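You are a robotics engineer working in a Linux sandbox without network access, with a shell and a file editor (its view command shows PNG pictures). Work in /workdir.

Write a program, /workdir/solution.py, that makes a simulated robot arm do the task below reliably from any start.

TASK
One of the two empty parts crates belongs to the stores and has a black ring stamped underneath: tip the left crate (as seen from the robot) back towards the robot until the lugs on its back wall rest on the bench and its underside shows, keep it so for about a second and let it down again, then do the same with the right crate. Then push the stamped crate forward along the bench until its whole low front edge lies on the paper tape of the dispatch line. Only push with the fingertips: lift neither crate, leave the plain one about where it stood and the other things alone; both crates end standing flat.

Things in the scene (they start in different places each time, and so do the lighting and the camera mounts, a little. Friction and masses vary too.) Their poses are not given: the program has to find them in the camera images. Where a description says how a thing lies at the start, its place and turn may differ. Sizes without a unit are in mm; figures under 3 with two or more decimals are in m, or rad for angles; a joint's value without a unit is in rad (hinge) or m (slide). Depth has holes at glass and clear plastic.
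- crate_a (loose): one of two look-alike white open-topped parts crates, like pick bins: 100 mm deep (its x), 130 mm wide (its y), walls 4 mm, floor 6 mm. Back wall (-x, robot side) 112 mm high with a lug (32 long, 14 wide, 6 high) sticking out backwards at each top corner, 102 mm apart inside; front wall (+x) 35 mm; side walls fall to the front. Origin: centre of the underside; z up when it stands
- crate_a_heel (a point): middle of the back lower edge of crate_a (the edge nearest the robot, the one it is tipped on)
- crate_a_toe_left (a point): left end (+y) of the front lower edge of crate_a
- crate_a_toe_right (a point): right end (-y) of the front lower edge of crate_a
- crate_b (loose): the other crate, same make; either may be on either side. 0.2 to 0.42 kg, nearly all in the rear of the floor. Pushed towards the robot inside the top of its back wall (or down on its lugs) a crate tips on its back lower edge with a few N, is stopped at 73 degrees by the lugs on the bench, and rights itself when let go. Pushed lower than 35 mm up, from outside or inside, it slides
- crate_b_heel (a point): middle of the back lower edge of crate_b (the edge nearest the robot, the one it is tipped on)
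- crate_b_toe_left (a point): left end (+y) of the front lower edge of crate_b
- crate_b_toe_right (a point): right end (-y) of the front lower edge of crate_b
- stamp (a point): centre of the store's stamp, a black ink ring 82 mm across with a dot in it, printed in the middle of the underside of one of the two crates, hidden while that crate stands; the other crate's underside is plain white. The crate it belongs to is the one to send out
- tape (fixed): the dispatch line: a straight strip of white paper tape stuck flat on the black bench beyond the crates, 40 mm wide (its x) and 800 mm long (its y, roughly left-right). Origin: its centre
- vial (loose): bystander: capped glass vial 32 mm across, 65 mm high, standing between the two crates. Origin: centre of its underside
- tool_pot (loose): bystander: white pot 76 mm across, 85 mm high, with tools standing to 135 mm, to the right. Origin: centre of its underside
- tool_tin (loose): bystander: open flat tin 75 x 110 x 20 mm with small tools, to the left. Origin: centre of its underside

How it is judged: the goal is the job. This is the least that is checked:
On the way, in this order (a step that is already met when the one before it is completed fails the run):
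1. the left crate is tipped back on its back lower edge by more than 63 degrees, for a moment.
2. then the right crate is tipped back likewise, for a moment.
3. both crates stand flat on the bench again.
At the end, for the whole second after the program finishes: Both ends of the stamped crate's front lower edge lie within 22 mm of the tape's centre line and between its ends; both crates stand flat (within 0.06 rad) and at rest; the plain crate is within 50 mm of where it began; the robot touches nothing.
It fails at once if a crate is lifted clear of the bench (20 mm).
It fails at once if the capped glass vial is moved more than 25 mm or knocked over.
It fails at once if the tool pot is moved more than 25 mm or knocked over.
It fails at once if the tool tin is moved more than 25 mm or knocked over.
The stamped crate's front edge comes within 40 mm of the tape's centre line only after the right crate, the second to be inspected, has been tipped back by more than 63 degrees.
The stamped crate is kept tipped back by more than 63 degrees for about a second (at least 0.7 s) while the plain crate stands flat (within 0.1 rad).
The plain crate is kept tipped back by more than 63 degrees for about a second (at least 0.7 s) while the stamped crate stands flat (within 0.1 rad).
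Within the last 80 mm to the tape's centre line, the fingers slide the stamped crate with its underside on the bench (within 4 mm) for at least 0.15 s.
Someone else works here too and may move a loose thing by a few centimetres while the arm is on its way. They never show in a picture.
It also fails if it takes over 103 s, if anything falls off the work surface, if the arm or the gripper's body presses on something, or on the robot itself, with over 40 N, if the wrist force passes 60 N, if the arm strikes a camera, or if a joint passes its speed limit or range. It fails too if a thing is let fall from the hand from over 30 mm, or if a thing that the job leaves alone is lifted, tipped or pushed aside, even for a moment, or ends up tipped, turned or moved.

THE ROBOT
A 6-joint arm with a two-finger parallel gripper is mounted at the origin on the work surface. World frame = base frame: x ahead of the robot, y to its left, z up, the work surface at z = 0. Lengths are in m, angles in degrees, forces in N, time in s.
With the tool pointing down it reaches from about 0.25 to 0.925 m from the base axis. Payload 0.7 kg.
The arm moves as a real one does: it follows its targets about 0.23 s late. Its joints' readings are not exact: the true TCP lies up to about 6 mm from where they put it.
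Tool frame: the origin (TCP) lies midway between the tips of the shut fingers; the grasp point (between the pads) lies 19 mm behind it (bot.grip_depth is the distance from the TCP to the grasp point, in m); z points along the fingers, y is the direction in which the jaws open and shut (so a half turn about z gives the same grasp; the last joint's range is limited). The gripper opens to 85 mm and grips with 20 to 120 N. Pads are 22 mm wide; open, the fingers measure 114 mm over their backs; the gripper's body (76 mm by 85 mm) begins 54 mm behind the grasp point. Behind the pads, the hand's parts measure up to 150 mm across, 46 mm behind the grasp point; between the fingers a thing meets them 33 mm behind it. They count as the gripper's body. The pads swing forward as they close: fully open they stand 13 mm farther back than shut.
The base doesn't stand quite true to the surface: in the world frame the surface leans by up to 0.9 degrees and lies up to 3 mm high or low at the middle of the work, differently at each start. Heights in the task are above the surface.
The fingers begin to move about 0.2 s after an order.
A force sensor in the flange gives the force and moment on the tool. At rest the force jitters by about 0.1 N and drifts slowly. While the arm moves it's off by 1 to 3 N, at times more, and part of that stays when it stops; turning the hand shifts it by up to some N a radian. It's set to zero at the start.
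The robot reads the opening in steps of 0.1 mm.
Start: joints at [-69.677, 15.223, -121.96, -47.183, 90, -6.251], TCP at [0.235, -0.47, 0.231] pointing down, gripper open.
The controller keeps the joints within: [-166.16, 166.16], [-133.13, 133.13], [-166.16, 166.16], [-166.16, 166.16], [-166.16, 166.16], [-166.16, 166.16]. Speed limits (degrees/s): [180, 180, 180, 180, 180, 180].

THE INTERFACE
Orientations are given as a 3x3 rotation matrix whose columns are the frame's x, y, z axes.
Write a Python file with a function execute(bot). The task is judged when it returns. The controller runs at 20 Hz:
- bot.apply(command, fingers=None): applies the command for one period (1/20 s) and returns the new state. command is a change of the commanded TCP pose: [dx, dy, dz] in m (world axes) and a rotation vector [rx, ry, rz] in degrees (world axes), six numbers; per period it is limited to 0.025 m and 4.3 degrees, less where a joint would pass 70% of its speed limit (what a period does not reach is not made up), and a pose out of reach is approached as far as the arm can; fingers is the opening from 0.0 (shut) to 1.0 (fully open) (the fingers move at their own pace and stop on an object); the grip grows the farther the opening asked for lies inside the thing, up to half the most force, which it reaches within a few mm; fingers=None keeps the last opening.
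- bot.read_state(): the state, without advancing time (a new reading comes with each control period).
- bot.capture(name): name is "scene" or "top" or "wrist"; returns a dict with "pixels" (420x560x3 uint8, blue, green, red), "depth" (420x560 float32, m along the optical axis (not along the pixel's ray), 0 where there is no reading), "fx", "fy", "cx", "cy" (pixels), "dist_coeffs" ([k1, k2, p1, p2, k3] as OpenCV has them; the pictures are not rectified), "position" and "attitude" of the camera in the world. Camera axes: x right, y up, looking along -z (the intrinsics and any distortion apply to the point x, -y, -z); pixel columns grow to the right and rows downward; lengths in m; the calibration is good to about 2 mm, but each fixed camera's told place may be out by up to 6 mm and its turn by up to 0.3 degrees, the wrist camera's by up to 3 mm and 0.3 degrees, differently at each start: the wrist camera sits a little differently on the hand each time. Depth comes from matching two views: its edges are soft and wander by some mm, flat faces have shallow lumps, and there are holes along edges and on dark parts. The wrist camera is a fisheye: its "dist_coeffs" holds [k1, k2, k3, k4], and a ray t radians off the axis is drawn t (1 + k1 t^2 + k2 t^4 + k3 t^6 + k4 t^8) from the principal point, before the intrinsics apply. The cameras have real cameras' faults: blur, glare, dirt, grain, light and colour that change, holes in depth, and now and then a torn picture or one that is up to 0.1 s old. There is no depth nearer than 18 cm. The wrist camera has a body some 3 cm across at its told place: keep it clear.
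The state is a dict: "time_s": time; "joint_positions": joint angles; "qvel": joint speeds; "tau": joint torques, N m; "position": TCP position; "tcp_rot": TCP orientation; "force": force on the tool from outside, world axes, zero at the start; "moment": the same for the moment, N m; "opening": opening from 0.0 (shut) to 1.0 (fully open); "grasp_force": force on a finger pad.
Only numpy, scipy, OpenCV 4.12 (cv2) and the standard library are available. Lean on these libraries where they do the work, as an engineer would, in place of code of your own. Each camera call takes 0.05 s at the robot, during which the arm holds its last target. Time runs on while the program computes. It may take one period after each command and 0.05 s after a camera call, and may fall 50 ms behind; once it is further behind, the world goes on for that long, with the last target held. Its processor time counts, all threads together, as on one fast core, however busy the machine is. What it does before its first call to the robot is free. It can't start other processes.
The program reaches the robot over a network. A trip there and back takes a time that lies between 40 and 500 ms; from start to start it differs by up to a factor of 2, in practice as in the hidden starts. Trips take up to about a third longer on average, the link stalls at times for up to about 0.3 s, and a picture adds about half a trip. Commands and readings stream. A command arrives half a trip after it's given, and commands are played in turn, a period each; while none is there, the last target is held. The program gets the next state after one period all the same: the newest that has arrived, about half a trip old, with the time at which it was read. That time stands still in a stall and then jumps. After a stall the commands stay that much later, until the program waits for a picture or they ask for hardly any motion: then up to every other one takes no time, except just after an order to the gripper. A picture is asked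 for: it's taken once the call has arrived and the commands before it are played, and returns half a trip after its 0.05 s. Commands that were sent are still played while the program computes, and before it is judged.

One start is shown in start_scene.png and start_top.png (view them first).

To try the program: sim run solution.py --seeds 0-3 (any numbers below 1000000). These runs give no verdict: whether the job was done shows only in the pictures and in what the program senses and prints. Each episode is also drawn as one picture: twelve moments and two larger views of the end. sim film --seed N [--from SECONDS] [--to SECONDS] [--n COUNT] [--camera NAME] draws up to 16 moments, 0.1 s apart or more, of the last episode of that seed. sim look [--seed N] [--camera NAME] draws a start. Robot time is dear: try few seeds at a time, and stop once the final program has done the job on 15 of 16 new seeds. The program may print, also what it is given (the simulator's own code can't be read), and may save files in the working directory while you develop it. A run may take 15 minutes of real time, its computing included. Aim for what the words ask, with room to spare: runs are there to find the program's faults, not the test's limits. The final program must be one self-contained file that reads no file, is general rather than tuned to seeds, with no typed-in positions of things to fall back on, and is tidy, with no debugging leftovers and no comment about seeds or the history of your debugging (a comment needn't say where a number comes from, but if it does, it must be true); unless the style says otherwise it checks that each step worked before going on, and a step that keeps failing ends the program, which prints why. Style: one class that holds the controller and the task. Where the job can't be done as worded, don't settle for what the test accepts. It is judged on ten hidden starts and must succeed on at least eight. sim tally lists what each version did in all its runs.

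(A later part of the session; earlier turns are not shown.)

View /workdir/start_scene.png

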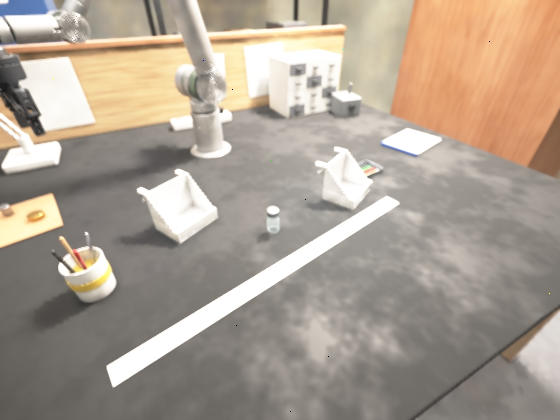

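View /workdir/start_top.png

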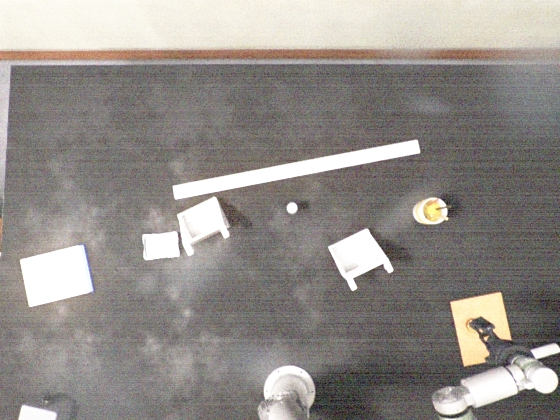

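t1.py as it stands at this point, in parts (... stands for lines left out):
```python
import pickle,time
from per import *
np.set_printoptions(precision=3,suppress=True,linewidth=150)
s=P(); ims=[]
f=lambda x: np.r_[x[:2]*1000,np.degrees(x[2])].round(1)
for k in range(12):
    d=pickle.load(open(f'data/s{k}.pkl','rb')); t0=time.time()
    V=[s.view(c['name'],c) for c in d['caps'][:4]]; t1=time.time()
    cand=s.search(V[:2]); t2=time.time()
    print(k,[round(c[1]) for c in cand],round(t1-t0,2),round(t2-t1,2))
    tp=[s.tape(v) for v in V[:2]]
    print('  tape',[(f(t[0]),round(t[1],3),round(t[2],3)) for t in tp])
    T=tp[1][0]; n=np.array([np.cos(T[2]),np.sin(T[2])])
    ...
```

```bash
cd /workdir; cat > solution.py <<'E'
"""Tip two parts crates to find the stamped one, then push it onto the dispatch tape.

The hand always points down, so a hand pose is (x, y, z, yaw); a crate pose is
(x, y, yaw). The map (crates, tape, bystanders) is kept as the scene camera sees
it. Before every touch a wrist picture ties that map to the arm's own readings.
Units: m, rad, N, s.
"""
from types import SimpleNamespace

import cv2
import numpy as np
from scipy.spatial import cKDTree
from scipy.spatial.transform import Rotation

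# The crate, in its own frame.
HALF_DEPTH, HALF_WIDTH = 0.050, 0.065
WALL, FLOOR, BACK_HEIGHT, FRONT_HEIGHT = 0.004, 0.006, 0.112, 0.035
LUG_LENGTH, LUG_WIDTH, LUG_HEIGHT = 0.032, 0.014, 0.006
STOP_TILT = np.arctan2(BACK_HEIGHT - LUG_HEIGHT, LUG_LENGTH)
TIP_REACH = np.hypot(BACK_HEIGHT, LUG_LENGTH)      # swept behind the heel in tipping
TOES = np.array([[HALF_DEPTH, HALF_WIDTH], [HALF_DEPTH, -HALF_WIDTH]])
STAMP_RADII = 0.041, 0.030, 0.011                  # ring outside, ring inside, dot
TAPE_WIDTH, TAPE_LENGTH = 0.040, 0.800
NAMES = "left", "right"

# The hand.
RATE = 20
PAD_HALF_WIDTH = 0.011
HOVER_HEIGHT = 0.19
TIP_HEIGHT = 0.092          # where the fingertips meet the inside of the back wall
PUSH_HEIGHT = 0.012         # of the TCP; the opened pads end some mm higher
PUSH_OPENING = 0.75
BUMP_FORCE, LUG_FORCE, PUSH_FORCE = 12.0, 2.5, 18.0

# Pushing: two fingers hold the front wall square up to this curvature and side slip.
MAX_CURVATURE, MAX_SLIP = 1 / 0.12, 0.25
TIP_CLEARANCE, PUSH_CLEARANCE = 0.012, 0.025
MAX_SHIFT = 0.035           # how far a crate may be moved to make room for tipping it
GOOD_FACING = 0.16          # cosine between the underside's normal and the camera ray
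TIME_LIMIT = 103.0

# The bench raster.
GRID_ORIGIN, GRID_SIZE = np.array([0.1, -0.72]), np.array([0.9, 1.44])
SEARCH_CELL, MAP_CELL = 0.006, 0.003


class CrateDispatcher:
    """Perception, arm control and the task. A failed step raises RuntimeError."""

    def __init__(self, bot):
        cv2.setNumThreads(1)
        self.bot = bot
        self.rng = np.random.default_rng(0)
        self.rays = {}
        self.surface, self.normals = self.crate_surface()
        self.templates = self.crate_templates()
        self.crates = self.tape = self.free_space = None
        self.scene = self.hand_offset = self.bench_level = None
        self.state = bot.read_state()
        x_axis = np.asarray(self.state["tcp_rot"])[:, 0]
        self.target = np.r_[self.state["position"], np.arctan2(x_axis[1], x_axis[0])]

    # ---------------------------------------------------------------- the task

    def run(self):
        try:
            self.attempt("finding the crates and the tape", self.survey)
            self.dispatch(self.find_stamped())
        except RuntimeError as error:
            print(f"Stopped: {error}")
            self.withdraw()

    def attempt(self, what, action, *args, tries=3):
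        """Run one step; after a failure lift the hand clear and try it again."""
        for _ in range(tries):
            if self.state["time_s"] > TIME_LIMIT - 10:
                raise RuntimeError(f"no time left for {what}")
            try:
                return action(*args)
            except RuntimeError as error:
                print(f"Trouble {what}: {error}")
                self.withdraw()
        raise RuntimeError(f"{what} failed {tries} times")

    def find_stamped(self):
        """Inspect the left crate, then the right one; return the stamped one's index."""
        left = self.attempt("tipping the left crate", self.inspect, 0, -1.0)
        facing = GOOD_FACING if abs(left) < 0.5 else -1.0
        for _ in range(2):
            right = self.attempt("tipping the right crate", self.inspect, 1, facing)
            if abs(left - right) > 0.25:
                stamped = int(right > left)
                print(f"The {NAMES[stamped]} crate is the stamped one")
                return stamped
            facing = 2 * GOOD_FACING
        raise RuntimeError("the pictures do not tell which crate is stamped")

    def inspect(self, index, facing):
        """Tip a crate onto its lugs and let it down; return the evidence of a stamp."""
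        self.hover(index)
        path = self.plan_room(index, facing)
        if path is not None:
            print(f"Shifting the {NAMES[index]} crate a little before tipping it")
            self.engage(index, path)
            self.push(index, path)
            self.release(index, path)
            self.hover(index)
        start = self.crates[index]
        if self.clearance(start, HALF_DEPTH + TIP_REACH) < 0.002:
            raise RuntimeError("there is no room behind the crate")

        inside = self.hand_pose(start, -0.005, TIP_HEIGHT)
        self.step(self.target, fingers=0.0)
        self.move([self.hand_pose(start, -0.005, BACK_HEIGHT + 0.035)], 0.08)
        self.settle()
        self.move([inside], 0.08, BUMP_FORCE)
        self.settle()
        self.check_unmoved(index)

        tilts = np.radians(np.linspace(0, 68, 35))
        try:
            self.move([self.tipping_pose(start, tilt) for tilt in tilts], 0.06, BUMP_FORCE)
            self.settle()
            self.seat_lugs(start, tilts[-1])
            views = self.hold(1.0)
        finally:
            arc = np.array([self.tipping_pose(start, tilt) for tilt in tilts])
            reached = np.linalg.norm(arc - self.target, axis=1).argmin()
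            self.move([*arc[reached::-1], inside], 0.06)
        self.withdraw()

        tipped = np.median([self.fit_crate(view, start, STOP_TILT)[0] for view in views], 0)
        if tipped[3] < STOP_TILT - np.radians(7):
            raise RuntimeError(f"the crate tipped only {np.degrees(tipped[3]):.0f} degrees")
        self.check_flat(index)
        evidence = self.stamp_evidence(views, tipped[:3])
        print(f"The {NAMES[index]} crate tipped {np.degrees(tipped[3]):.0f} degrees, "
              f"stamp evidence {evidence:+.2f}")
        return evidence

    def tipping_pose(self, crate, tilt):
        """The hand pose that puts the fingertips' rear edge on the tilted back wall."""
        ahead = WALL * np.cos(tilt) - TIP_HEIGHT * np.sin(tilt) + PAD_HALF_WIDTH - HALF_DEPTH
        return self.hand_pose(crate, ahead, WALL * np.sin(tilt) + TIP_HEIGHT * np.cos(tilt))

    def seat_lugs(self, crate, tilt):
        """Tip on slowly until the wrist feels the lugs meet the bench."""
        rest = np.median([self.step(self.target)["force"][2] for _ in range(3)])
        while self.state["force"][2] - rest < LUG_FORCE:
            if tilt > STOP_TILT + np.radians(9):
                raise RuntimeError("the lugs were not felt to meet the bench")
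            if self.state["position"][2] - self.target[2] < 0.004:    # else the link is stalled
                tilt += np.radians(0.12)
            self.step(self.tipping_pose(crate, tilt))
        self.step(self.target + [0, 0, 0.0008, 0])      # take back most of the overrun

    def hold(self, seconds):
        """Keep still and take scene pictures."""
        end = self.state["time_s"] + seconds
        shots = []
        while len(shots) < 3 or self.state["time_s"] < end:
            shots.append(self.bot.capture("scene"))
            self.step(self.target)
        return [self.level("scene", shot) for shot in shots[-3:]]

    def dispatch(self, index):
        for _ in range(3):
            self.attempt("pushing the stamped crate", self.deliver, index)
            self.check_flat(index)
            gaps = self.tape_coordinates(self.place(self.crates[index], TOES))[:, 0]
            print(f"Its toes are {np.round(gaps * 1000)} mm past the tape's centre line")
            if np.abs(gaps).max() < 0.3 * TAPE_WIDTH:
                self.check_flat(1 - index)
                print("Done")
                return
        raise RuntimeError("the front edge will not stay on the tape")

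    def deliver(self, index):
        """Push the crate to the tape in short stretches, looking and replanning between."""
        self.hover(index)
        legs = self.plan_delivery(index)
        if legs[0, 0] < 0:
            path = self.roll_out(self.crates[index], legs[:1])
            self.engage(index, path)
            self.push(index, path)
            self.release(index, path)
            self.hover(index)
            legs = self.plan_delivery(index, reverse=False)
        path = self.roll_out(self.crates[index], legs[1:])
        self.engage(index, path)
        while True:
            length = legs[1:, 0].sum()
            stretch = min(0.06, length - 0.015) if length > 0.03 else length
            done = np.clip(stretch - (np.cumsum(legs[:, 0]) - legs[:, 0]), 0, legs[:, 0])
            path = self.roll_out(self.crates[index], np.c_[done, legs[:, 1:]][1:])
            self.push(index, path)
            if stretch == length:
                break
            legs[:, 0] -= done
            legs = self.plan_delivery(index, reverse=False, guess=legs)
        self.release(index, path)

    # ----------------------------------------------------------------- pushing

    def is_forward(self, path):
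        return self.localise(path[0], path[1, :2])[0] >= 0

    def finger_offset(self, path, gap=0.0):
        """The TCP's x in the crate: inside the front wall to advance, outside to back up."""
        if self.is_forward(path):
            return HALF_DEPTH - WALL - PAD_HALF_WIDTH - gap
        return HALF_DEPTH + PAD_HALF_WIDTH + gap

    def engage(self, index, path):
        """Lower the opened fingers beside the front wall and bring them up to it."""
        crate = self.crates[index]
        ahead = self.finger_offset(path, gap=0.015)
        self.move([self.hand_pose(crate, ahead, BACK_HEIGHT + 0.015)], 0.12, BUMP_FORCE)
        self.settle()
        self.check_unmoved(index)
        self.move([self.hand_pose(crate, ahead, PUSH_HEIGHT)], 0.08, BUMP_FORCE)
        self.settle()
        self.check_unmoved(index)
        self.move([self.hand_pose(crate, self.finger_offset(path), PUSH_HEIGHT)], 0.04, PUSH_FORCE)

    def push(self, index, path):
        """Move the hand as the crate is to move along the path, then see where that is."""
        ahead = self.finger_offset(path)
        grip = self.localise(path[0], self.target[:2] - self.hand_offset)
        aside = grip[1] if abs(grip[1]) < 0.012 else 0.0
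        self.move([self.hand_pose(pose, ahead, PUSH_HEIGHT, aside) for pose in path[1:]],
                  0.04, PUSH_FORCE)
        self.settle()
        self.crates[index] = path[-1]
        crate = self.track(index)
        if np.linalg.norm(crate[:2] - path[-1, :2]) > 0.02:
            raise RuntimeError("the crate did not follow the fingers")
        touch = self.localise(crate, self.target[:2] - self.hand_offset)
        self.hand_offset += 0.7 * (touch[0] - ahead) * self.heading(crate[2])

    def release(self, index, path):
        back = self.finger_offset(path, gap=0.008) - self.finger_offset(path)
        self.move([self.target + np.r_[back * self.heading(self.target[3]), 0, 0]], 0.05)
        self.withdraw()

    @staticmethod
    def roll_out(start, legs, steps=8):
        """Crate poses along legs of (signed length, curvature, side slip); batches too."""
        length, curvature, slip = np.moveaxis(np.repeat(legs, steps, axis=-2), -1, 0)
        advance = length / steps
        turn = np.abs(advance) * curvature
        yaw = start[..., 2:] + np.cumsum(turn, -1) - turn / 2
        moves = np.stack([advance * (np.cos(yaw) - slip * np.sin(yaw)),
                          advance * (np.sin(yaw) + slip * np.cos(yaw)), turn], -1)
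        moves = np.concatenate([np.zeros_like(moves[..., :1, :]), moves], -2)
        return start[..., None, :] + np.cumsum(moves, -2)

    @staticmethod
    def keep_stable(legs):
        """Limit the legs, in place, to motions whose line of force stays between the fingers."""
        legs[..., 1] = legs[..., 1].clip(-MAX_CURVATURE, MAX_CURVATURE)
        trail = 0.8 * legs[..., 1] / MAX_CURVATURE
        legs[..., 2] = legs[..., 2].clip(trail - 0.68, trail + 0.68).clip(-MAX_SLIP, MAX_SLIP)

    def plan_room(self, index, facing):
        """A short push after which the crate tips clear of everything and faces the camera.

        Returns None if the crate is best tipped where it stands.
        """
        def shortfall(poses):
            room = self.clearance(poses, HALF_DEPTH + TIP_REACH)
            return (np.maximum(0, 1 - room / TIP_CLEARANCE)
                    + 8 * np.maximum(0, facing - self.facing(poses)))

        start = self.crates[index]
        if shortfall(start) < 0.25:
            return None
        legs = self.rng.uniform(-1, 1, (600, 1, 3)) * [MAX_SHIFT, 1.3 * MAX_CURVATURE, 0.35]
        self.keep_stable(legs)
        paths = self.roll_out(start, legs)
        ends = paths[:, -1]
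        lead = self.tape_coordinates(self.place(ends, TOES))[..., 0].max(-1)
        lead_now = self.tape_coordinates(self.place(start, TOES))[:, 0].max()
        allowed = ((lead < max(lead_now, -0.055))
                   & (np.linalg.norm(ends[:, :2] - self.origins[index], axis=1) < MAX_SHIFT)
                   & (self.path_clearance(paths, legs[:, 0, 0] < 0)
                      > min(0.008, self.clearance(start) - 0.002)))
        cost = shortfall(ends) + 8 * np.abs(legs[:, 0, 0]) + 100 * ~allowed
        return paths[cost.argmin()] if cost.min() < shortfall(start) else None

    def plan_delivery(self, index, reverse=True, guess=None):
        """Four legs to the tape, of which the first backs up (mostly by nothing)."""
        legs, cost, room = self.search_legs(self.crates[index], 0.0, guess)
        if reverse and cost > 1.5:
            other = self.search_legs(self.crates[index], 0.08, None)
            if other[1] < cost - 0.5:
                legs, cost, room = other
        if room < 0.003:
            raise RuntimeError("there is no clear way to the tape")
        return legs

    def search_legs(self, start, back_up, guess, count=300):
        """Cross-entropy search; returns the best legs, their cost and their clearance."""
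        distance = max(-self.tape_coordinates(self.place(start, TOES))[:, 0].mean(), 0.001)
        mean = np.array([[-back_up / 2, 0, 0]] + [[(distance + back_up / 2) / 3, 0, 0]] * 3)
        spread = np.abs(mean) * 0.6 + [0, MAX_CURVATURE, MAX_SLIP]
        if guess is not None:
            mean, spread = guess, spread / 3
        best = mean
        for _ in range(8 if guess is None else 4):
            legs = self.rng.normal(mean, spread, (count, 4, 3))
            legs[0] = best
            legs[:, 0, 0] = legs[:, 0, 0].clip(-back_up, -back_up / 8)
            legs[:, 1:, 0] = legs[:, 1:, 0].clip(1e-4)
            self.keep_stable(legs)
            cost, room = self.rate_legs(start, legs)
            order = cost.argsort()
            best, elite = legs[order[0]], legs[order[:count // 10]]
            mean, spread = elite.mean(0), 1.2 * elite.std(0)
        return best, cost[order[0]], room[order[0]]

    def rate_legs(self, start, legs):
        """Scale the forward legs, in place, to end on the tape; return cost and clearance."""
        back = self.roll_out(start, legs[:, :1], steps=4)
        first = self.tape_coordinates(self.place(back[:, -1], TOES))[..., 0].mean(-1)
        for _ in range(2):
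            end = self.roll_out(back[:, -1], legs[:, 1:], steps=2)[:, -1]
            last = self.tape_coordinates(self.place(end, TOES))[..., 0].mean(-1)
            legs[:, 1:, 0] *= (-first / np.maximum(last - first, 1e-5)).clip(0.01, 2)[:, None]
        path = self.roll_out(back[:, -1], legs[:, 1:], steps=5)
        toes = self.tape_coordinates(self.place(path[:, -1], TOES))
        room = self.clearance(path[:, 1:])
        least = room.min(1)
        if legs[0, 0, 0] < 0:
            least = np.minimum(least, self.path_clearance(back, True))
        wanted = min(PUSH_CLEARANCE, self.clearance(start))
        effort = (legs[..., 1] / MAX_CURVATURE) ** 2 + (legs[..., 2] / MAX_SLIP) ** 2
        cost = (100 * np.abs(toes[..., 0]).max(1)
                + 200 * np.maximum(0, np.abs(toes[..., 1]).max(1) - self.tape.half_length + 0.03)
                + 6 * np.maximum(0, (wanted - least) / PUSH_CLEARANCE) + 10 * (least < 0.004)
                + 2 * np.maximum(0, 1 - room / (1.6 * PUSH_CLEARANCE)).mean(1)
                + (np.abs(legs[..., 0]) * (1 + effort * [1, 1, 1.5, 3])).sum(1))
        return cost, least

    def path_clearance(self, paths, backwards):
        """The least clearance along each path; backing up needs room for the fingers too."""
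        room = self.clearance(paths[:, 1:]).min(1)
        fingers = self.place(paths[:, 0], [[HALF_DEPTH + 0.03, y] for y in (-0.04, 0, 0.04)])
        return np.where(backwards, np.minimum(room, self.distance(fingers).min(1) - 0.015), room)

    def clearance(self, poses, behind=HALF_DEPTH + LUG_LENGTH):
        """The gap between other things and the crate's outline, drawn out to x = -behind."""
        along, across = np.linspace(-behind, HALF_DEPTH, 11), np.linspace(-1, 1, 8)[1:-1]
        outline = ([[x, y] for x in along for y in (-HALF_WIDTH, HALF_WIDTH)]
                   + [[x, y * HALF_WIDTH] for x in (-behind, HALF_DEPTH) for y in across])
        return self.distance(self.place(poses, outline)).min(-1)

    def distance(self, points):
        cells = ((points - GRID_ORIGIN) / MAP_CELL).astype(int)
        cells = cells.clip(0, np.subtract(self.free_space.shape, 1))
        return self.free_space[cells[..., 0], cells[..., 1]]

    # ------------------------------------------------------------- arm control

    def step(self, pose, fingers=None):
        change = pose - self.target
        self.state = self.bot.apply([*change[:3], 0.0, 0.0, np.degrees(change[3])], fingers)
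        self.target = np.array(pose)
        return self.state

    def move(self, waypoints, speed, force_limit=np.inf):
        """Follow the waypoints with ramped speed; give way and raise on too much force."""
        path = np.vstack([self.target, waypoints])
        spans = np.linalg.norm(np.diff(path, axis=0) * [1, 1, 1, 0.2], axis=1)
        along = np.r_[0, np.cumsum(spans)]
        ramp = 5
        ticks = np.arange(int(along[-1] / speed * RATE) + ramp + 1) + 0.5
        pace = np.minimum(ramp, np.minimum(ticks, ticks[::-1]))
        rest = np.array(self.state["force"])
        for s in np.cumsum(pace) / pace.sum() * along[-1]:
            self.step(np.array([np.interp(s, along, axis) for axis in path.T]))
            force = np.linalg.norm(self.state["force"] - rest)
            if force > force_limit:
                self.move([np.r_[self.state["position"], self.target[3]]], 0.4)
                raise RuntimeError(f"the hand met {force:.0f} N of resistance")

    def settle(self):
        for _ in range(2 * RATE):
            state = self.step(self.target)
            if (np.linalg.norm(state["position"] - self.target[:3]) < 0.003
                    and np.abs(state["qvel"]).max() < 2.0):
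                return

    def withdraw(self):
        """Lift the hand straight up, clear of everything on the bench."""
        if self.target[2] < HOVER_HEIGHT:
            self.move([np.r_[self.target[:2], HOVER_HEIGHT, self.target[3]]], 0.18)
        self.settle()

    def hand_pose(self, crate, ahead, height, aside=0.0):
        """The hand pose at a point of the crate's frame, in the arm's own coordinates."""
        xy = self.place(crate, [[ahead, aside]])[0] + self.hand_offset
        return np.r_[xy, self.bench_level + self.scene.plane[:2] @ xy + height, crate[2]]

    def hover(self, index):
        """Go above a crate, locate it for the hand and map what stands around it."""
        for _ in range(3):
            crate = self.crates[index]
            self.step(self.target, fingers=PUSH_OPENING)
            self.move([np.r_[self.place(crate, [[-0.025, 0]])[0], HOVER_HEIGHT, crate[2]]], 0.3)
            self.settle()
            wrist = self.look("wrist")
            self.track(index)
            if np.linalg.norm(self.crates[index][:2] - crate[:2]) < 0.015:
                break
        crate = self.crates[index]
        seen, trusted = self.fit_crate(wrist, crate)
        self.hand_offset = seen[:2] - crate[:2]
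        if not trusted or np.linalg.norm(self.hand_offset) > 0.022 or abs(seen[2] - crate[2]) > 0.1:
            raise RuntimeError("the wrist and scene cameras disagree about the crate")
        self.bench_level = wrist.plane @ [*seen[:2], 1] - self.scene.plane[:2] @ seen[:2]
        self.track(1 - index, self.scene)
        self.map_obstacles(index, wrist)

    # -------------------------------------------------------------- perception

    def survey(self):
        self.scene, top = self.look("scene"), self.look("top")
        self.crates = sorted(self.find_crates([self.scene, top]), key=lambda pose: -pose[1])
        if len(self.crates) != 2:
            raise RuntimeError(f"{len(self.crates)} crates found")
        self.origins = [crate[:2] for crate in self.crates]
        self.tape = self.find_tape(self.scene)
        if self.tape is None:
            self.tape = self.find_tape(top)
            if self.tape is None:
                raise RuntimeError("the tape is not to be seen")
            self.tape.pose[:2] += np.mean(
                [(crate - self.fit_crate(top, crate)[0])[:2] for crate in self.crates], 0)

    def track(self, index, view=None):
        """Update a crate's pose from the scene camera, searching for it if it has moved far."""
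        for _ in range(3):
            self.scene = view or self.look("scene")
            last = self.crates[index]
            pose, trusted = self.fit_crate(self.scene, last)
            found = [pose] if trusted else self.find_crates([self.scene])
            for pose in found:
                if np.linalg.norm(pose[:2] - last[:2]) < 0.09:
                    self.crates[index] = pose
                    return pose
            view = None
        raise RuntimeError(f"the {NAMES[index]} crate is not seen standing")

    def check_unmoved(self, index):
        before = self.crates[index]
        change = self.track(index) - before
        if np.linalg.norm(change[:2]) > 0.006 or abs(change[2]) > 0.09:
            raise RuntimeError("the crate has been moved")

    def check_flat(self, index):
        pose = self.track(index)
        if abs(self.fit_crate(self.scene, pose, 0.0)[0][3]) > 0.1:
            raise RuntimeError(f"the {NAMES[index]} crate does not stand flat")

    def look(self, name):
        return self.level(name, self.bot.capture(name))

    def level(self, name, shot):
        """Turn a picture into a view whose coordinates have the bench at z = 0."""
        matrix = np.array([[shot["fx"], 0, shot["cx"]], [0, shot["fy"], shot["cy"]], [0, 0, 1]])
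        distortion, depth = np.array(shot["dist_coeffs"], float), shot["depth"]
        if name not in self.rays:
            pixels = np.indices(depth.shape, np.float32)[::-1].reshape(2, -1).T[:, None].copy()
            lens = cv2.fisheye if name == "wrist" else cv2
            x, y = lens.undistortPoints(pixels, matrix, distortion).reshape(-1, 2).T
            self.rays[name] = np.c_[x, -y, -np.ones_like(x)], np.hypot(x, y) < 1.7
        rays, in_field = self.rays[name]
        attitude, eye = np.array(shot["attitude"]), np.array(shot["position"])
        used = np.flatnonzero(in_field & (depth.ravel() > 0))
        points = (rays[used] * depth.ravel()[used, None]) @ attitude.T + eye
        x, y, z = points.T
        near = (x > 0.2) & (x < 0.95) & (np.abs(y) < 0.62) & (z > -0.03) & (z < 0.16)
        used, points = used[near], points[near]

        bench = points[points[:, 2] < 0.03][::9]
        if len(bench) < 300:
            raise RuntimeError(f"the {name} camera does not see the bench")
        basis, fits = np.c_[bench[:, :2], np.ones(len(bench))], slice(None)
        for tolerance in (0.012, 0.006, 0.005, 0.005):
            plane = np.linalg.lstsq(basis[fits], bench[fits, 2], rcond=None)[0]
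            fits = np.abs(basis @ plane - bench[:, 2]) < tolerance
        turn = Rotation.from_rotvec([-plane[1], plane[0], 0]).as_matrix()
        points, eye = points @ turn.T - [0, 0, plane[2]], turn @ eye - [0, 0, plane[2]]

        raised = (points[:, 2] > 0.009) & (points[:, 2] < 0.14)
        jump = cv2.morphologyEx(depth, cv2.MORPH_GRADIENT, np.ones((3, 3), np.uint8))
        solid = (jump < 7 * depth / shot["fx"]).ravel()[used[raised]]    # not on a depth edge
        return SimpleNamespace(pixels=shot["pixels"], matrix=matrix, distortion=distortion,
                               attitude=turn @ attitude, eye=eye, plane=plane,
                               points=points[raised], solid=points[raised][solid])

    @staticmethod
    def project(view, points):
        """Pixels of levelled points in a fixed camera's picture."""
        local = (points.reshape(-1, 3) - view.eye) @ view.attitude * [1, -1, -1]
        pixels = cv2.projectPoints(local, np.zeros(3), np.zeros(3), view.matrix, view.distortion)[0]
        return pixels.reshape(*points.shape[:-1], 2).astype(np.float32)

    @staticmethod
    def crate_surface(spacing=0.003):
        """Points on the crate's faces, and their normals."""
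        x, y = HALF_DEPTH, HALF_WIDTH
        boxes = [((-x, -y, 0), (x, y, FLOOR)), ((-x, -y, 0), (WALL - x, y, BACK_HEIGHT)),
                 ((x - WALL, -y, 0), (x, y, FRONT_HEIGHT))]
        edges = np.linspace(-x, x, 11)
        heights = np.linspace(BACK_HEIGHT - WALL, FRONT_HEIGHT + WALL, 10)
        for side in (-y, y - WALL):
            boxes += [((a, side, 0), (b, side + WALL, h)) for a, b, h in zip(edges, edges[1:], heights)]
        for side in (-y, y - LUG_WIDTH):
            boxes.append(((-x - LUG_LENGTH, side, BACK_HEIGHT - LUG_HEIGHT),
                          (-x, side + LUG_WIDTH, BACK_HEIGHT)))
        boxes, points, normals = np.array(boxes), [], []
        for low, high in boxes:
            counts = np.ceil((high - low) / spacing).astype(int)
            ticks = [a + (np.arange(n) + 0.5) * (b - a) / n for a, b, n in zip(low, high, counts)]
            for axis in range(3):
                for sign, corner in ((-1, low), (1, high)):
                    grid = np.meshgrid(*ticks[:axis], corner[axis], *ticks[axis + 1:])
                    points.append(np.stack(grid, -1).reshape(-1, 3))
                    normals.append(np.tile(sign * np.eye(3)[axis], (len(points[-1]), 1)))
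        points, normals = np.vstack(points), np.vstack(normals)
        outside = (points + 0.0005 * normals)[:, None]
        buried = ((outside >= boxes[:, 0]) & (outside <= boxes[:, 1])).all(2).any(1)
        return points[~buried], normals[~buried]

    @staticmethod
    def occupancy(points, origin, size, cell, bands):
        """Which cells of a raster hold points, in each band of height."""
        edges = [start + np.arange(0, span + cell / 2, cell) for start, span in zip(origin, size)]
        return (np.histogramdd(points, [*edges, bands])[0] > 0).astype(np.float32)

    def crate_templates(self):
        templates = {}
        for yaw in np.radians(np.arange(-60, 81, 10)):
            points = self.surface @ self.crate_frame([0, 0, yaw])[0].T
            walls = self.occupancy(points, (-0.108, -0.108), (0.216, 0.216), SEARCH_CELL,
                                   (0.02, 0.045, 0.08, 0.118))
            templates[yaw] = cv2.GaussianBlur(walls, (0, 0), 0.7) - cv2.GaussianBlur(walls, (0, 0), 3.5)
        return templates

    def find_crates(self, views):
        """Poses of the standing crates; the first view must confirm them."""
        filled = self.occupancy(np.vstack([view.points for view in views]), GRID_ORIGIN, GRID_SIZE,
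                                SEARCH_CELL, (0.02, 0.045, 0.08, 0.118))
        scores = np.array([cv2.matchTemplate(filled, template, cv2.TM_CCORR)
                           for template in self.templates.values()])
        crates, apart = [], int(2 * HALF_DEPTH / SEARCH_CELL)
        for _ in range(4):
            k, i, j = np.unravel_index(scores.argmax(), scores.shape)
            scores[:, max(i - apart, 0):i + apart, max(j - apart, 0):j + apart] = 0
            guess = np.r_[GRID_ORIGIN + 0.108 + SEARCH_CELL * np.array([i, j]), list(self.templates)[k]]
            pose, trusted = self.fit_crate(views[0], guess)
            if trusted:
                crates.append(pose)
            if len(crates) == 2:
                break
        return crates

    def fit_crate(self, view, guess, tilt=None):
        """Point-to-plane fit of the crate; given a tilt, fits that as a fourth value.

        Returns the pose and whether enough of the crate was matched to trust it.
        """
        pose, free = np.r_[guess, tilt or 0.0], 3 if tilt is None else 4
        axes, origin = self.crate_frame(pose, pose[3])
        visible = (((view.eye - origin) @ axes - self.surface) * self.normals).sum(1) > 0
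        surface, normals = self.surface[visible], self.normals[visible]
        tree = cKDTree(surface, balanced_tree=False)
        offsets = np.abs((view.points - origin) @ axes - [-LUG_LENGTH / 2, 0, BACK_HEIGHT / 2])
        points = view.points[(offsets < [0.095, 0.095, 0.08]).all(1)]
        points = points[::len(points) // 900 + 1]
        for gate in (0.025, 0.02, 0.015, 0.012, 0.009, 0.007, 0.006, 0.005, 0.005, 0.005):
            axes, origin = self.crate_frame(pose, pose[3])
            local = (points - origin) @ axes
            gaps, nearest = tree.query(local, distance_upper_bound=gate)
            hit = np.isfinite(gaps)
            if hit.sum() < 100:
                return pose[:free], False
            nearest = nearest[hit]
            error = ((local[hit] - surface[nearest]) * normals[nearest]).sum(1)
            outward = normals[nearest] @ axes.T
            turning = np.cross(points[hit] - [*pose[:2], 0], outward)[:, 2]
            tilting = np.cross(points[hit] - origin + HALF_DEPTH * axes[:, 0], outward) @ -axes[:, 1]
            slopes = np.c_[outward[:, :2], turning, tilting][:, :free]
            weighted = slopes.T * (1 - (gaps[hit] / gate) ** 2)
            damping = np.diag([1, 1, 0.003, 0.003][:free])
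            pose[:free] += np.linalg.solve(weighted @ slopes + damping, weighted @ error)
        on_crate = (np.abs(local[:, :2]) < [HALF_DEPTH + 0.01, HALF_WIDTH + 0.01]).all(1)
        across = np.abs(normals[nearest, :2]).sum(0)      # matches that fix x, and that fix y
        return pose[:free], hit.sum() > 0.62 * on_crate.sum() and across.min() > 25

    def find_tape(self, view):
        """The long bright strip that lies flat on the bench, or None."""
        cell = 0.005
        xs, ys = (GRID_ORIGIN[i] + np.arange(cell / 2, GRID_SIZE[i], cell) for i in range(2))
        bench = np.stack(np.meshgrid(xs, ys, 0.0, indexing="ij"), -1)[:, :, 0]
        white = cv2.GaussianBlur(view.pixels.min(2), (0, 0), 0.8)
        flat = cv2.remap(white, self.project(view, bench), None, cv2.INTER_LINEAR,
                         borderMode=cv2.BORDER_REPLICATE)
        ridge = cv2.morphologyEx(flat, cv2.MORPH_TOPHAT, np.ones((15, 1), np.uint8))
        ridge[xs < max(crate[0] for crate in self.crates) - HALF_DEPTH] = 0
        strip = (ridge > 0.45 * np.percentile(ridge, 99.2)).astype(np.uint8)
        strip = cv2.morphologyEx(strip, cv2.MORPH_OPEN, np.ones((4, 4), np.uint8), anchor=(-1, -1))
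        count, labels, stats, _ = cv2.connectedComponentsWithStats(strip)
        if count < 2:
            return None
        points = bench[labels == 1 + stats[1:, cv2.CC_STAT_WIDTH].argmax(), :2]
        bright = bench[ridge > 0.45 * np.percentile(ridge, 99.2), :2]
        for _ in range(3):
            dx, dy, *middle = cv2.fitLine(points.astype(np.float32), cv2.DIST_L2, 0, 1e-3, 1e-3).ravel()
            pose = np.r_[middle, np.arctan(-dx / dy)].astype(float)
            local = self.localise(pose, bright)
            points = bright[np.abs(local[:, 0]) < 0.7 * TAPE_WIDTH]
        along = np.sort(self.localise(pose, points)[:, 1])
        along = max(np.split(along, np.flatnonzero(np.diff(along) > 0.02) + 1), key=len)
        length = np.ptp(along)
        width = len(along) * cell ** 2 / max(length, cell)
        if abs(length / TAPE_LENGTH - 1) > 0.15 or abs(width / TAPE_WIDTH - 1) > 0.3:
            return None
        pose[:2] = self.place(pose, [[0, (along[0] + along[-1]) / 2]])[0]
        return SimpleNamespace(pose=pose, half_length=min(length, TAPE_LENGTH) / 2)

    def map_obstacles(self, index, wrist):
        """The distance from each bench cell to the nearest thing other than this crate."""
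        points = np.vstack([self.scene.solid, wrist.solid - [*self.hand_offset, 0]])
        for crate in self.crates:
            x, y = self.localise(crate, points[:, :2]).T
            rear = np.where(points[:, 2] > 0.06, HALF_DEPTH + LUG_LENGTH, HALF_DEPTH + 0.015)
            points = points[(x > HALF_DEPTH + 0.01) | (x < -rear - 0.012) | (np.abs(y) > HALF_WIDTH + 0.008)]
        filled = self.occupancy(points, GRID_ORIGIN, GRID_SIZE, MAP_CELL, (0, 1))[..., 0].astype(np.uint8)
        _, labels, stats, _ = cv2.connectedComponentsWithStats(cv2.dilate(filled, np.ones((3, 3), np.uint8)))
        free = np.ones_like(filled)
        for label in 1 + np.flatnonzero(stats[1:, cv2.CC_STAT_AREA] > 40):
            cells = cv2.findNonZero(filled * (labels == label))
            if len(cells) >= 15:
                cv2.fillConvexPoly(free, cv2.convexHull(cells), 0)
        corners = self.place(self.crates[1 - index], np.r_[TOES, -TOES - [LUG_LENGTH, 0]])
        cv2.fillConvexPoly(free, ((corners - GRID_ORIGIN) / MAP_CELL)[:, ::-1].astype(np.int32), 0)
        outside, inside = (cv2.distanceTransform(mask, cv2.DIST_L2, 5) for mask in (free, 1 - free))
        self.free_space = MAP_CELL * (outside - inside)

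    def stamp_evidence(self, views, pose):
        """From -1 (surely plain) to +1 (surely stamped); 0 if the underside is edge-on.

        The picture is matched, over small shifts, as a sum of the crate's faces and the stamp.
        """
        facing = self.facing(pose)
        if facing < 0.06:
            return 0.0
        axes, origin = self.crate_frame(pose, STOP_TILT)
        x, y, zoom = HALF_DEPTH, HALF_WIDTH, 4
        underside = [[-x, -y, 0], [x, -y, 0], [x, y, 0], [-x, y, 0]]
        front = [[x, -y, 0], [x, y, 0], [x, y, FRONT_HEIGHT], [x, -y, FRONT_HEIGHT]]
        y *= np.sign((views[0].eye - origin) @ axes[:, 1])
        side = [[-x, y, 0], [x, y, 0], [x, y, FRONT_HEIGHT], [-x, y, BACK_HEIGHT]]
        circle = np.c_[self.heading(np.linspace(0, 2 * np.pi, 40)), np.zeros(40)]
        shapes = [self.project(views[0], np.array(shape) @ axes.T + origin)
                  for shape in (underside, front, side, *(r * circle for r in STAMP_RADII))]
        corner = shapes[0].min(0).astype(int) - 8
        size = tuple(int(n) for n in shapes[0].max(0) + 8 - corner)

        def draw(shape):
            canvas = np.zeros((size[1] * zoom, size[0] * zoom), np.float32)
            cv2.fillPoly(canvas, [np.round((shape - corner + 0.5) * zoom - 0.5).astype(np.int32)], 1)
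            return cv2.GaussianBlur(cv2.resize(canvas, size, interpolation=cv2.INTER_AREA), (0, 0), 0.9)

        underside, front, side, outer, inner, dot = map(draw, shapes)
        area = cv2.dilate(underside, np.ones((5, 5), np.uint8)) > 0.4
        rows, columns = (ramp - ramp.mean() for ramp in np.nonzero(area))
        basis = np.c_[(outer - inner + dot)[area], underside[area], front[area], side[area],
                      (1 - underside - front - side)[area], rows, columns]
        picture = np.median([view.pixels.mean(2) for view in views], 0).astype(np.float32)
        centre = corner + np.subtract(size, 1) / 2
        shifts = np.arange(-3, 3.1, 0.5)
        patches = np.array([cv2.getRectSubPix(picture, size, (centre[0] + du, centre[1] + dv))[area]
                            for du in shifts for dv in shifts]).T
        levels = np.linalg.lstsq(basis, patches, rcond=None)[0]
        ink, paper = levels[:2, ((basis @ levels - patches) ** 2).sum(0).argmin()]
        darkness = -ink / max(paper, 1.0)
        return np.clip((darkness - 0.25) / 0.2, -1, 1) * min(1.0, (facing / 0.22) ** 2)

    # ---------------------------------------------------------------- geometry

    def facing(self, poses):
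        """How squarely a crate tipped at each pose shows its underside to the scene camera."""
        middle = self.place(poses, [[HALF_DEPTH * (np.cos(STOP_TILT) - 1), 0]])[..., 0, :]
        flat, up = self.scene.eye[:2] - middle, self.scene.eye[2] - HALF_DEPTH * np.sin(STOP_TILT)
        ahead = (flat * self.heading(poses[..., 2])).sum(-1)
        return ((ahead * np.sin(STOP_TILT) - up * np.cos(STOP_TILT))
                / np.hypot(np.linalg.norm(flat, axis=-1), up))

    def tape_coordinates(self, points):
        """(past the centre line, along it) for bench points."""
        return self.localise(self.tape.pose, points)

    @staticmethod
    def crate_frame(pose, tilt=0.0):
        """Axes and origin of a crate that is tipped back about its heel from a standing pose."""
        standing, tipped = Rotation.from_euler("ZY", [[pose[2], 0], [pose[2], -tilt]]).as_matrix()
        return tipped, np.r_[pose[:2], 0] + HALF_DEPTH * (tipped - standing)[:, 0]

    @staticmethod
    def heading(yaw):
        return np.stack([np.cos(yaw), np.sin(yaw)], -1)

    @staticmethod
    def place(poses, points):
        """Bench coordinates of points that are given in the frame of each pose."""
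        x, y = np.transpose(points)
        cos, sin = np.cos(poses[..., 2:]), np.sin(poses[..., 2:])
        return np.stack([poses[..., :1] + cos * x - sin * y, poses[..., 1:2] + sin * x + cos * y], -1)

    @staticmethod
    def localise(pose, points):
        """Coordinates of bench points in the frame of one pose."""
        cos, sin = np.cos(pose[2]), np.sin(pose[2])
        return (points - pose[:2]) @ np.array([[cos, -sin], [sin, cos]])


def execute(bot):
    CrateDispatcher(bot).run()
E
cat > t3.py <<'E'
import pickle,time,sys
from solution import *
np.set_printoptions(precision=3,suppress=True,linewidth=170)
f=lambda x: np.r_[x[:2]*1000,np.degrees(x[2:])].round(1)
class B:
    def __init__(s,caps): s.caps=list(caps)
    def read_state(s): return dict(tcp_rot=np.eye(3),position=np.zeros(3),time_s=0)
    def capture(s,n):
        c=next(c for c in s.caps if c['name']==n); s.caps=[x for x in s.caps if x is not c]; return c
def draw(s,paths):
    im=cv2.cvtColor(np.where(s.free_space<=0,255,0).astype('u1'),cv2.COLOR_GRAY2BGR); im=cv2.resize(im,None,fx=2,fy=2,interpolation=0)
    px=lambda p:((p-GRID_ORIGIN)/MAP_CELL*2)[:,::-1].astype(np.int32)
    h=s.tape.half_length
    cv2.polylines(im,[px(s.place(s.tape.pose,[[.02,h],[.02,-h],[-.02,-h],[-.02,h]]))],True,(0,255,255))
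    for path,col,b in paths:
        for p in path: cv2.polylines(im,[px(s.place(p,np.r_[TOES,-TOES-[b,0]]))],True,col)
    return im[::-1,::-1][90:500,130:830]
if __name__=='__main__':
  ims=[[],[]]
  for k in range(12):
    d=pickle.load(open(f'data/s{k}.pkl','rb')); s=CrateDispatcher(B(d['caps'])); t0=time.time(); s.survey(); t1=time.time()
    top=s.look('top'); tp=s.find_tape(top); ts=s.find_tape(s.scene)
    print(k,round(t1-t0,2),[f(c) for c in s.crates],ts and (f(ts.pose),round(ts.half_length,3)),tp and (f(tp.pose),round(tp.half_length,3)))
    s.hand_offset=np.zeros(2)
    for i in (0,1):
        s.map_obstacles(i,s.look('scene')); t0=time.time(); r=s.plan_room(i,GOOD_FACING if i else -1); t1=time.time()
        legs=s.plan_delivery(i); t2=time.time(); path=s.roll_out(s.crates[i],legs,3)
        print('   ',i,'tiproom',round(s.clearance(s.crates[i],.167)*1000),r is not None and (f(r[-1]-r[0]),round(s.clearance(r[-1],.167)*1000)),'t',round(t1-t0,2),round(t2-t1,2),'room',round(s.clearance(path).min()*1000),(s.tape_coordinates(s.place(path[-1],TOES))[:,0]*1000).round(),(legs*[1000,1,1]).round(1).tolist())
        ims[i].append(draw(s,[(path,(0,200,0),.032),(path[:1],(0,0,255),.117)]+([(r[-1:],(255,100,0),.117)] if r is not None else [])))
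  for i in (0,1): cv2.imwrite(f'm{i}.png',np.vstack([np.hstack(ims[i][j:j+3]) for j in (0,3,6,9)]))
E
OMP_NUM_THREADS=1 python3 t3.py
```

View /workdir/m1.png

```text
0 0.9 [array([539.8, 157.9,  17.8]), array([ 494.3, -234.2,   33.3])] None (array([725. ,  -7.9,   9.7]), 0.4)
    0 tiproom 81 False t 0.0 0.1 room 82 [-0.  0.] [[0.0, -8.3, -0.1], [57.3, -2.5, 0.1], [4.6, -1.7, 0.1], [33.5, 0.3, 0.1]]
    1 tiproom 65 False t 0.0 0.11 room 65 [-0.  0.] [[0.0, 2.3, 0.1], [73.3, -2.8, 0.1], [127.8, -1.2, 0.0], [11.5, -3.9, -0.1]]
1 0.67 [array([617. ,  55.9,  23.3]), array([ 554. , -139.9,   41.3])] (array([715.4,  20.1,  18. ]), 0.4) None
    0 tiproom 15 False t 0.0 0.11 room 28 [-0.  0.] [[0.0, -8.3, -0.1], [31.0, -2.8, 0.1], [1.7, -2.7, 0.0], [0.1, -3.9, -0.0]]
    1 tiproom 28 False t 0.0 0.23 room 28 [-0. -0.] [[-63.2, -4.9, -0.1], [49.6, -7.7, -0.2], [24.3, -4.9, -0.2], [152.3, 2.7, -0.1]]
2 0.67 [array([568.2, 279. ,  34.1]), array([ 417.6, -233. ,   19.2])] (array([703.7,  -3.7,  10.5]), 0.4) None
    0 tiproom 46 False t 0.0 0.3 room 46 [-0. -0.] [[-25.0, -7.9, -0.1], [40.2, -4.8, -0.1], [0.1, -6.0, -0.2], [16.0, -1.3, -0.1]]
    1 tiproom 91 False t 0.0 0.14 room 61 [ 0. -0.] [[0.0, 8.3, 0.1], [123.2, -1.6, -0.1], [129.9, 0.2, 0.0], [19.7, 0.9, 0.0]]
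3 0.72 [array([541.2, 275.1,  38.1]), array([ 583.9, -233.6,   18.6])] (array([711.5, -60.8,  14.8]), np.float64(0.348)) None
    0 tiproom 37 False t 0.0 0.37 room 37 [ 26. -26.] [[-80.0, -8.2, -0.1], [61.0, -4.7, -0.2], [22.0, -3.1, -0.2], [61.1, 3.2, -0.2]]
    1 tiproom -6 (array([-18.7,  -0.7,  -8.8]), 15) t 0.02 0.18 room 3 [ 0. -0.] [[0.0, 1.2, -0.1], [117.7, -0.6, 0.1], [0.1, -1.3, -0.2], [0.1, 5.1, -0.2]]
4 0.76 [array([518.7,  97.2,  30. ]), array([ 469.9, -166.7,   27.7])] (array([728.6,   2.7,  10.6]), 0.4) (array([728.7,  -0.2,  10.2]), 0.4)
    0 tiproom 72 False t 0.0 0.1 room 82 [ 0. -0.] [[0.0, 2.5, 0.0], [25.6, -1.8, -0.0], [43.1, -6.3, -0.0], [71.9, -0.3, 0.0]]
    1 tiproom 85 False t 0.0 0.1 room 47 [-0.  0.] [[0.0, 8.3, 0.2], [86.9, -4.4, -0.2], [85.0, -0.3, 0.0], [62.3, 1.9, 0.1]]
5 0.92 [array([505. , 146.5,  17.3]), array([461.8, -68.3,  31.9])] (array([727.3,  12.7,  12.4]), 0.4) (array([726.2,  12.2,  12. ]), 0.4)
    0 tiproom 53 False t 0.0 0.2 room 53 [ 1. -1.] [[0.0, -3.1, -0.0], [138.1, -0.7, 0.0], [0.3, 3.7, -0.2], [0.3, 8.3, 0.1]]
    1 tiproom 52 False t 0.0 0.42 room 52 [-1. -2.] [[-78.3, -3.1, 0.1], [113.0, -6.5, -0.2], [42.1, 1.4, 0.0], [172.2, 3.3, 0.0]]
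6 0.86 [array([530.1, 205.3,  29.9]), array([ 510.6, -107.3,   50.1])] (array([716.8,  -3.4,  13.2]), 0.4) (array([714.5,  -7.6,  13.2]), 0.4)
    0 tiproom 63 False t 0.0 0.18 room 56 [ 0. -0.] [[0.0, 0.5, 0.1], [35.7, -4.7, -0.0], [48.8, -2.5, -0.0], [0.1, -6.4, -0.2]]
    1 tiproom 120 False t 0.0 0.18 room 40 [-0. -0.] [[0.0, 2.5, 0.2], [83.7, -8.3, -0.2], [28.2, -1.3, -0.2], [62.2, 1.4, 0.1]]
7 0.97 [array([442.8, 167.9,  20.2]), array([ 539.1, -176.9,   38.1])] (array([718.8,  18.3,  11.6]), 0.4) (array([718.1,  14.6,  11.8]), 0.4)
    0 tiproom 80 False t 0.0 0.19 room 53 [-0.  0.] [[0.0, -3.6, 0.0], [124.5, -1.2, 0.0], [0.1, -1.6, 0.1], [66.3, -0.0, 0.0]]
    1 tiproom 106 False t 0.0 0.19 room 69 [ 0. -0.] [[0.0, -2.5, 0.1], [50.6, -2.0, 0.1], [78.7, -3.2, -0.1], [42.6, -2.7, 0.1]]
8 0.94 [array([531. , 193.2,  28.4]), array([ 420.6, -219.7,   13.7])] (array([710.3,  21.6,  16.4]), 0.4) (array([708.9,  16.1,  16.3]), 0.4)
    0 tiproom 42 False t 0.0 0.19 room 40 [ 0. -0.] [[0.0, 4.1, 0.1], [32.3, -4.0, -0.1], [27.5, -2.9, 0.1], [13.7, -0.2, -0.0]]
    1 tiproom 68 False t 0.0 0.17 room 56 [-0.  0.] [[0.0, 0.3, -0.0], [129.1, 0.9, -0.0], [151.4, -0.3, 0.0], [16.0, -0.7, 0.1]]
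9 0.91 [array([430.4, 174.5,  46.6]), array([ 493.9, -107.3,   26.1])] (array([722.2,   7.7,  16.5]), np.float64(0.386)) (array([736.5,  -7.5,  16.3]), 0.4)
    0 tiproom 82 False t 0.0 0.18 room 41 [-0.  0.] [[0.0, -2.8, -0.2], [114.9, -3.8, -0.0], [36.6, -1.9, -0.1], [36.5, -0.5, 0.0]]
    1 tiproom 105 False t 0.0 0.17 room 38 [-0. -0.] [[0.0, -7.4, -0.0], [61.6, -4.3, -0.1], [87.5, -1.2, -0.1], [54.5, 3.8, 0.0]]
10 0.91 [array([613. , 177.9,  26. ]), array([ 563. , -224.5,   31.8])] (array([733. ,  -5.4,  10.9]), 0.4) None
    0 tiproom 56 False t 0.0 0.16 room 57 [-0.  0.] [[0.0, 8.3, 0.1], [23.1, -8.1, -0.1], [9.9, -7.7, -0.1], [0.1, -6.5, -0.1]]
    1 tiproom 13 False t 0.0 0.19 room 24 [-0.  0.] [[0.0, 8.3, 0.1], [78.4, -2.5, 0.1], [65.3, -2.8, 0.0], [20.3, 0.7, 0.1]]
11 0.78 [array([399.8, 299.2,  39.9]), array([ 454.4, -129.4,   31.4])] (array([695.7,  -2.4,  10.1]), 0.4) (array([696.1, -20.5,  10. ]), np.float64(0.382))
    0 tiproom 74 False t 0.0 0.21 room 40 [ 0. -0.] [[-70.1, -5.9, -0.1], [150.6, -4.4, -0.2], [68.6, 3.5, -0.2], [63.2, 5.1, 0.1]]
    1 tiproom 80 False t 0.0 0.23 room 67 [-0.  0.] [[-63.1, -7.2, -0.0], [158.8, -1.5, -0.2], [94.4, 1.8, -0.1], [35.2, 4.5, 0.0]]
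```

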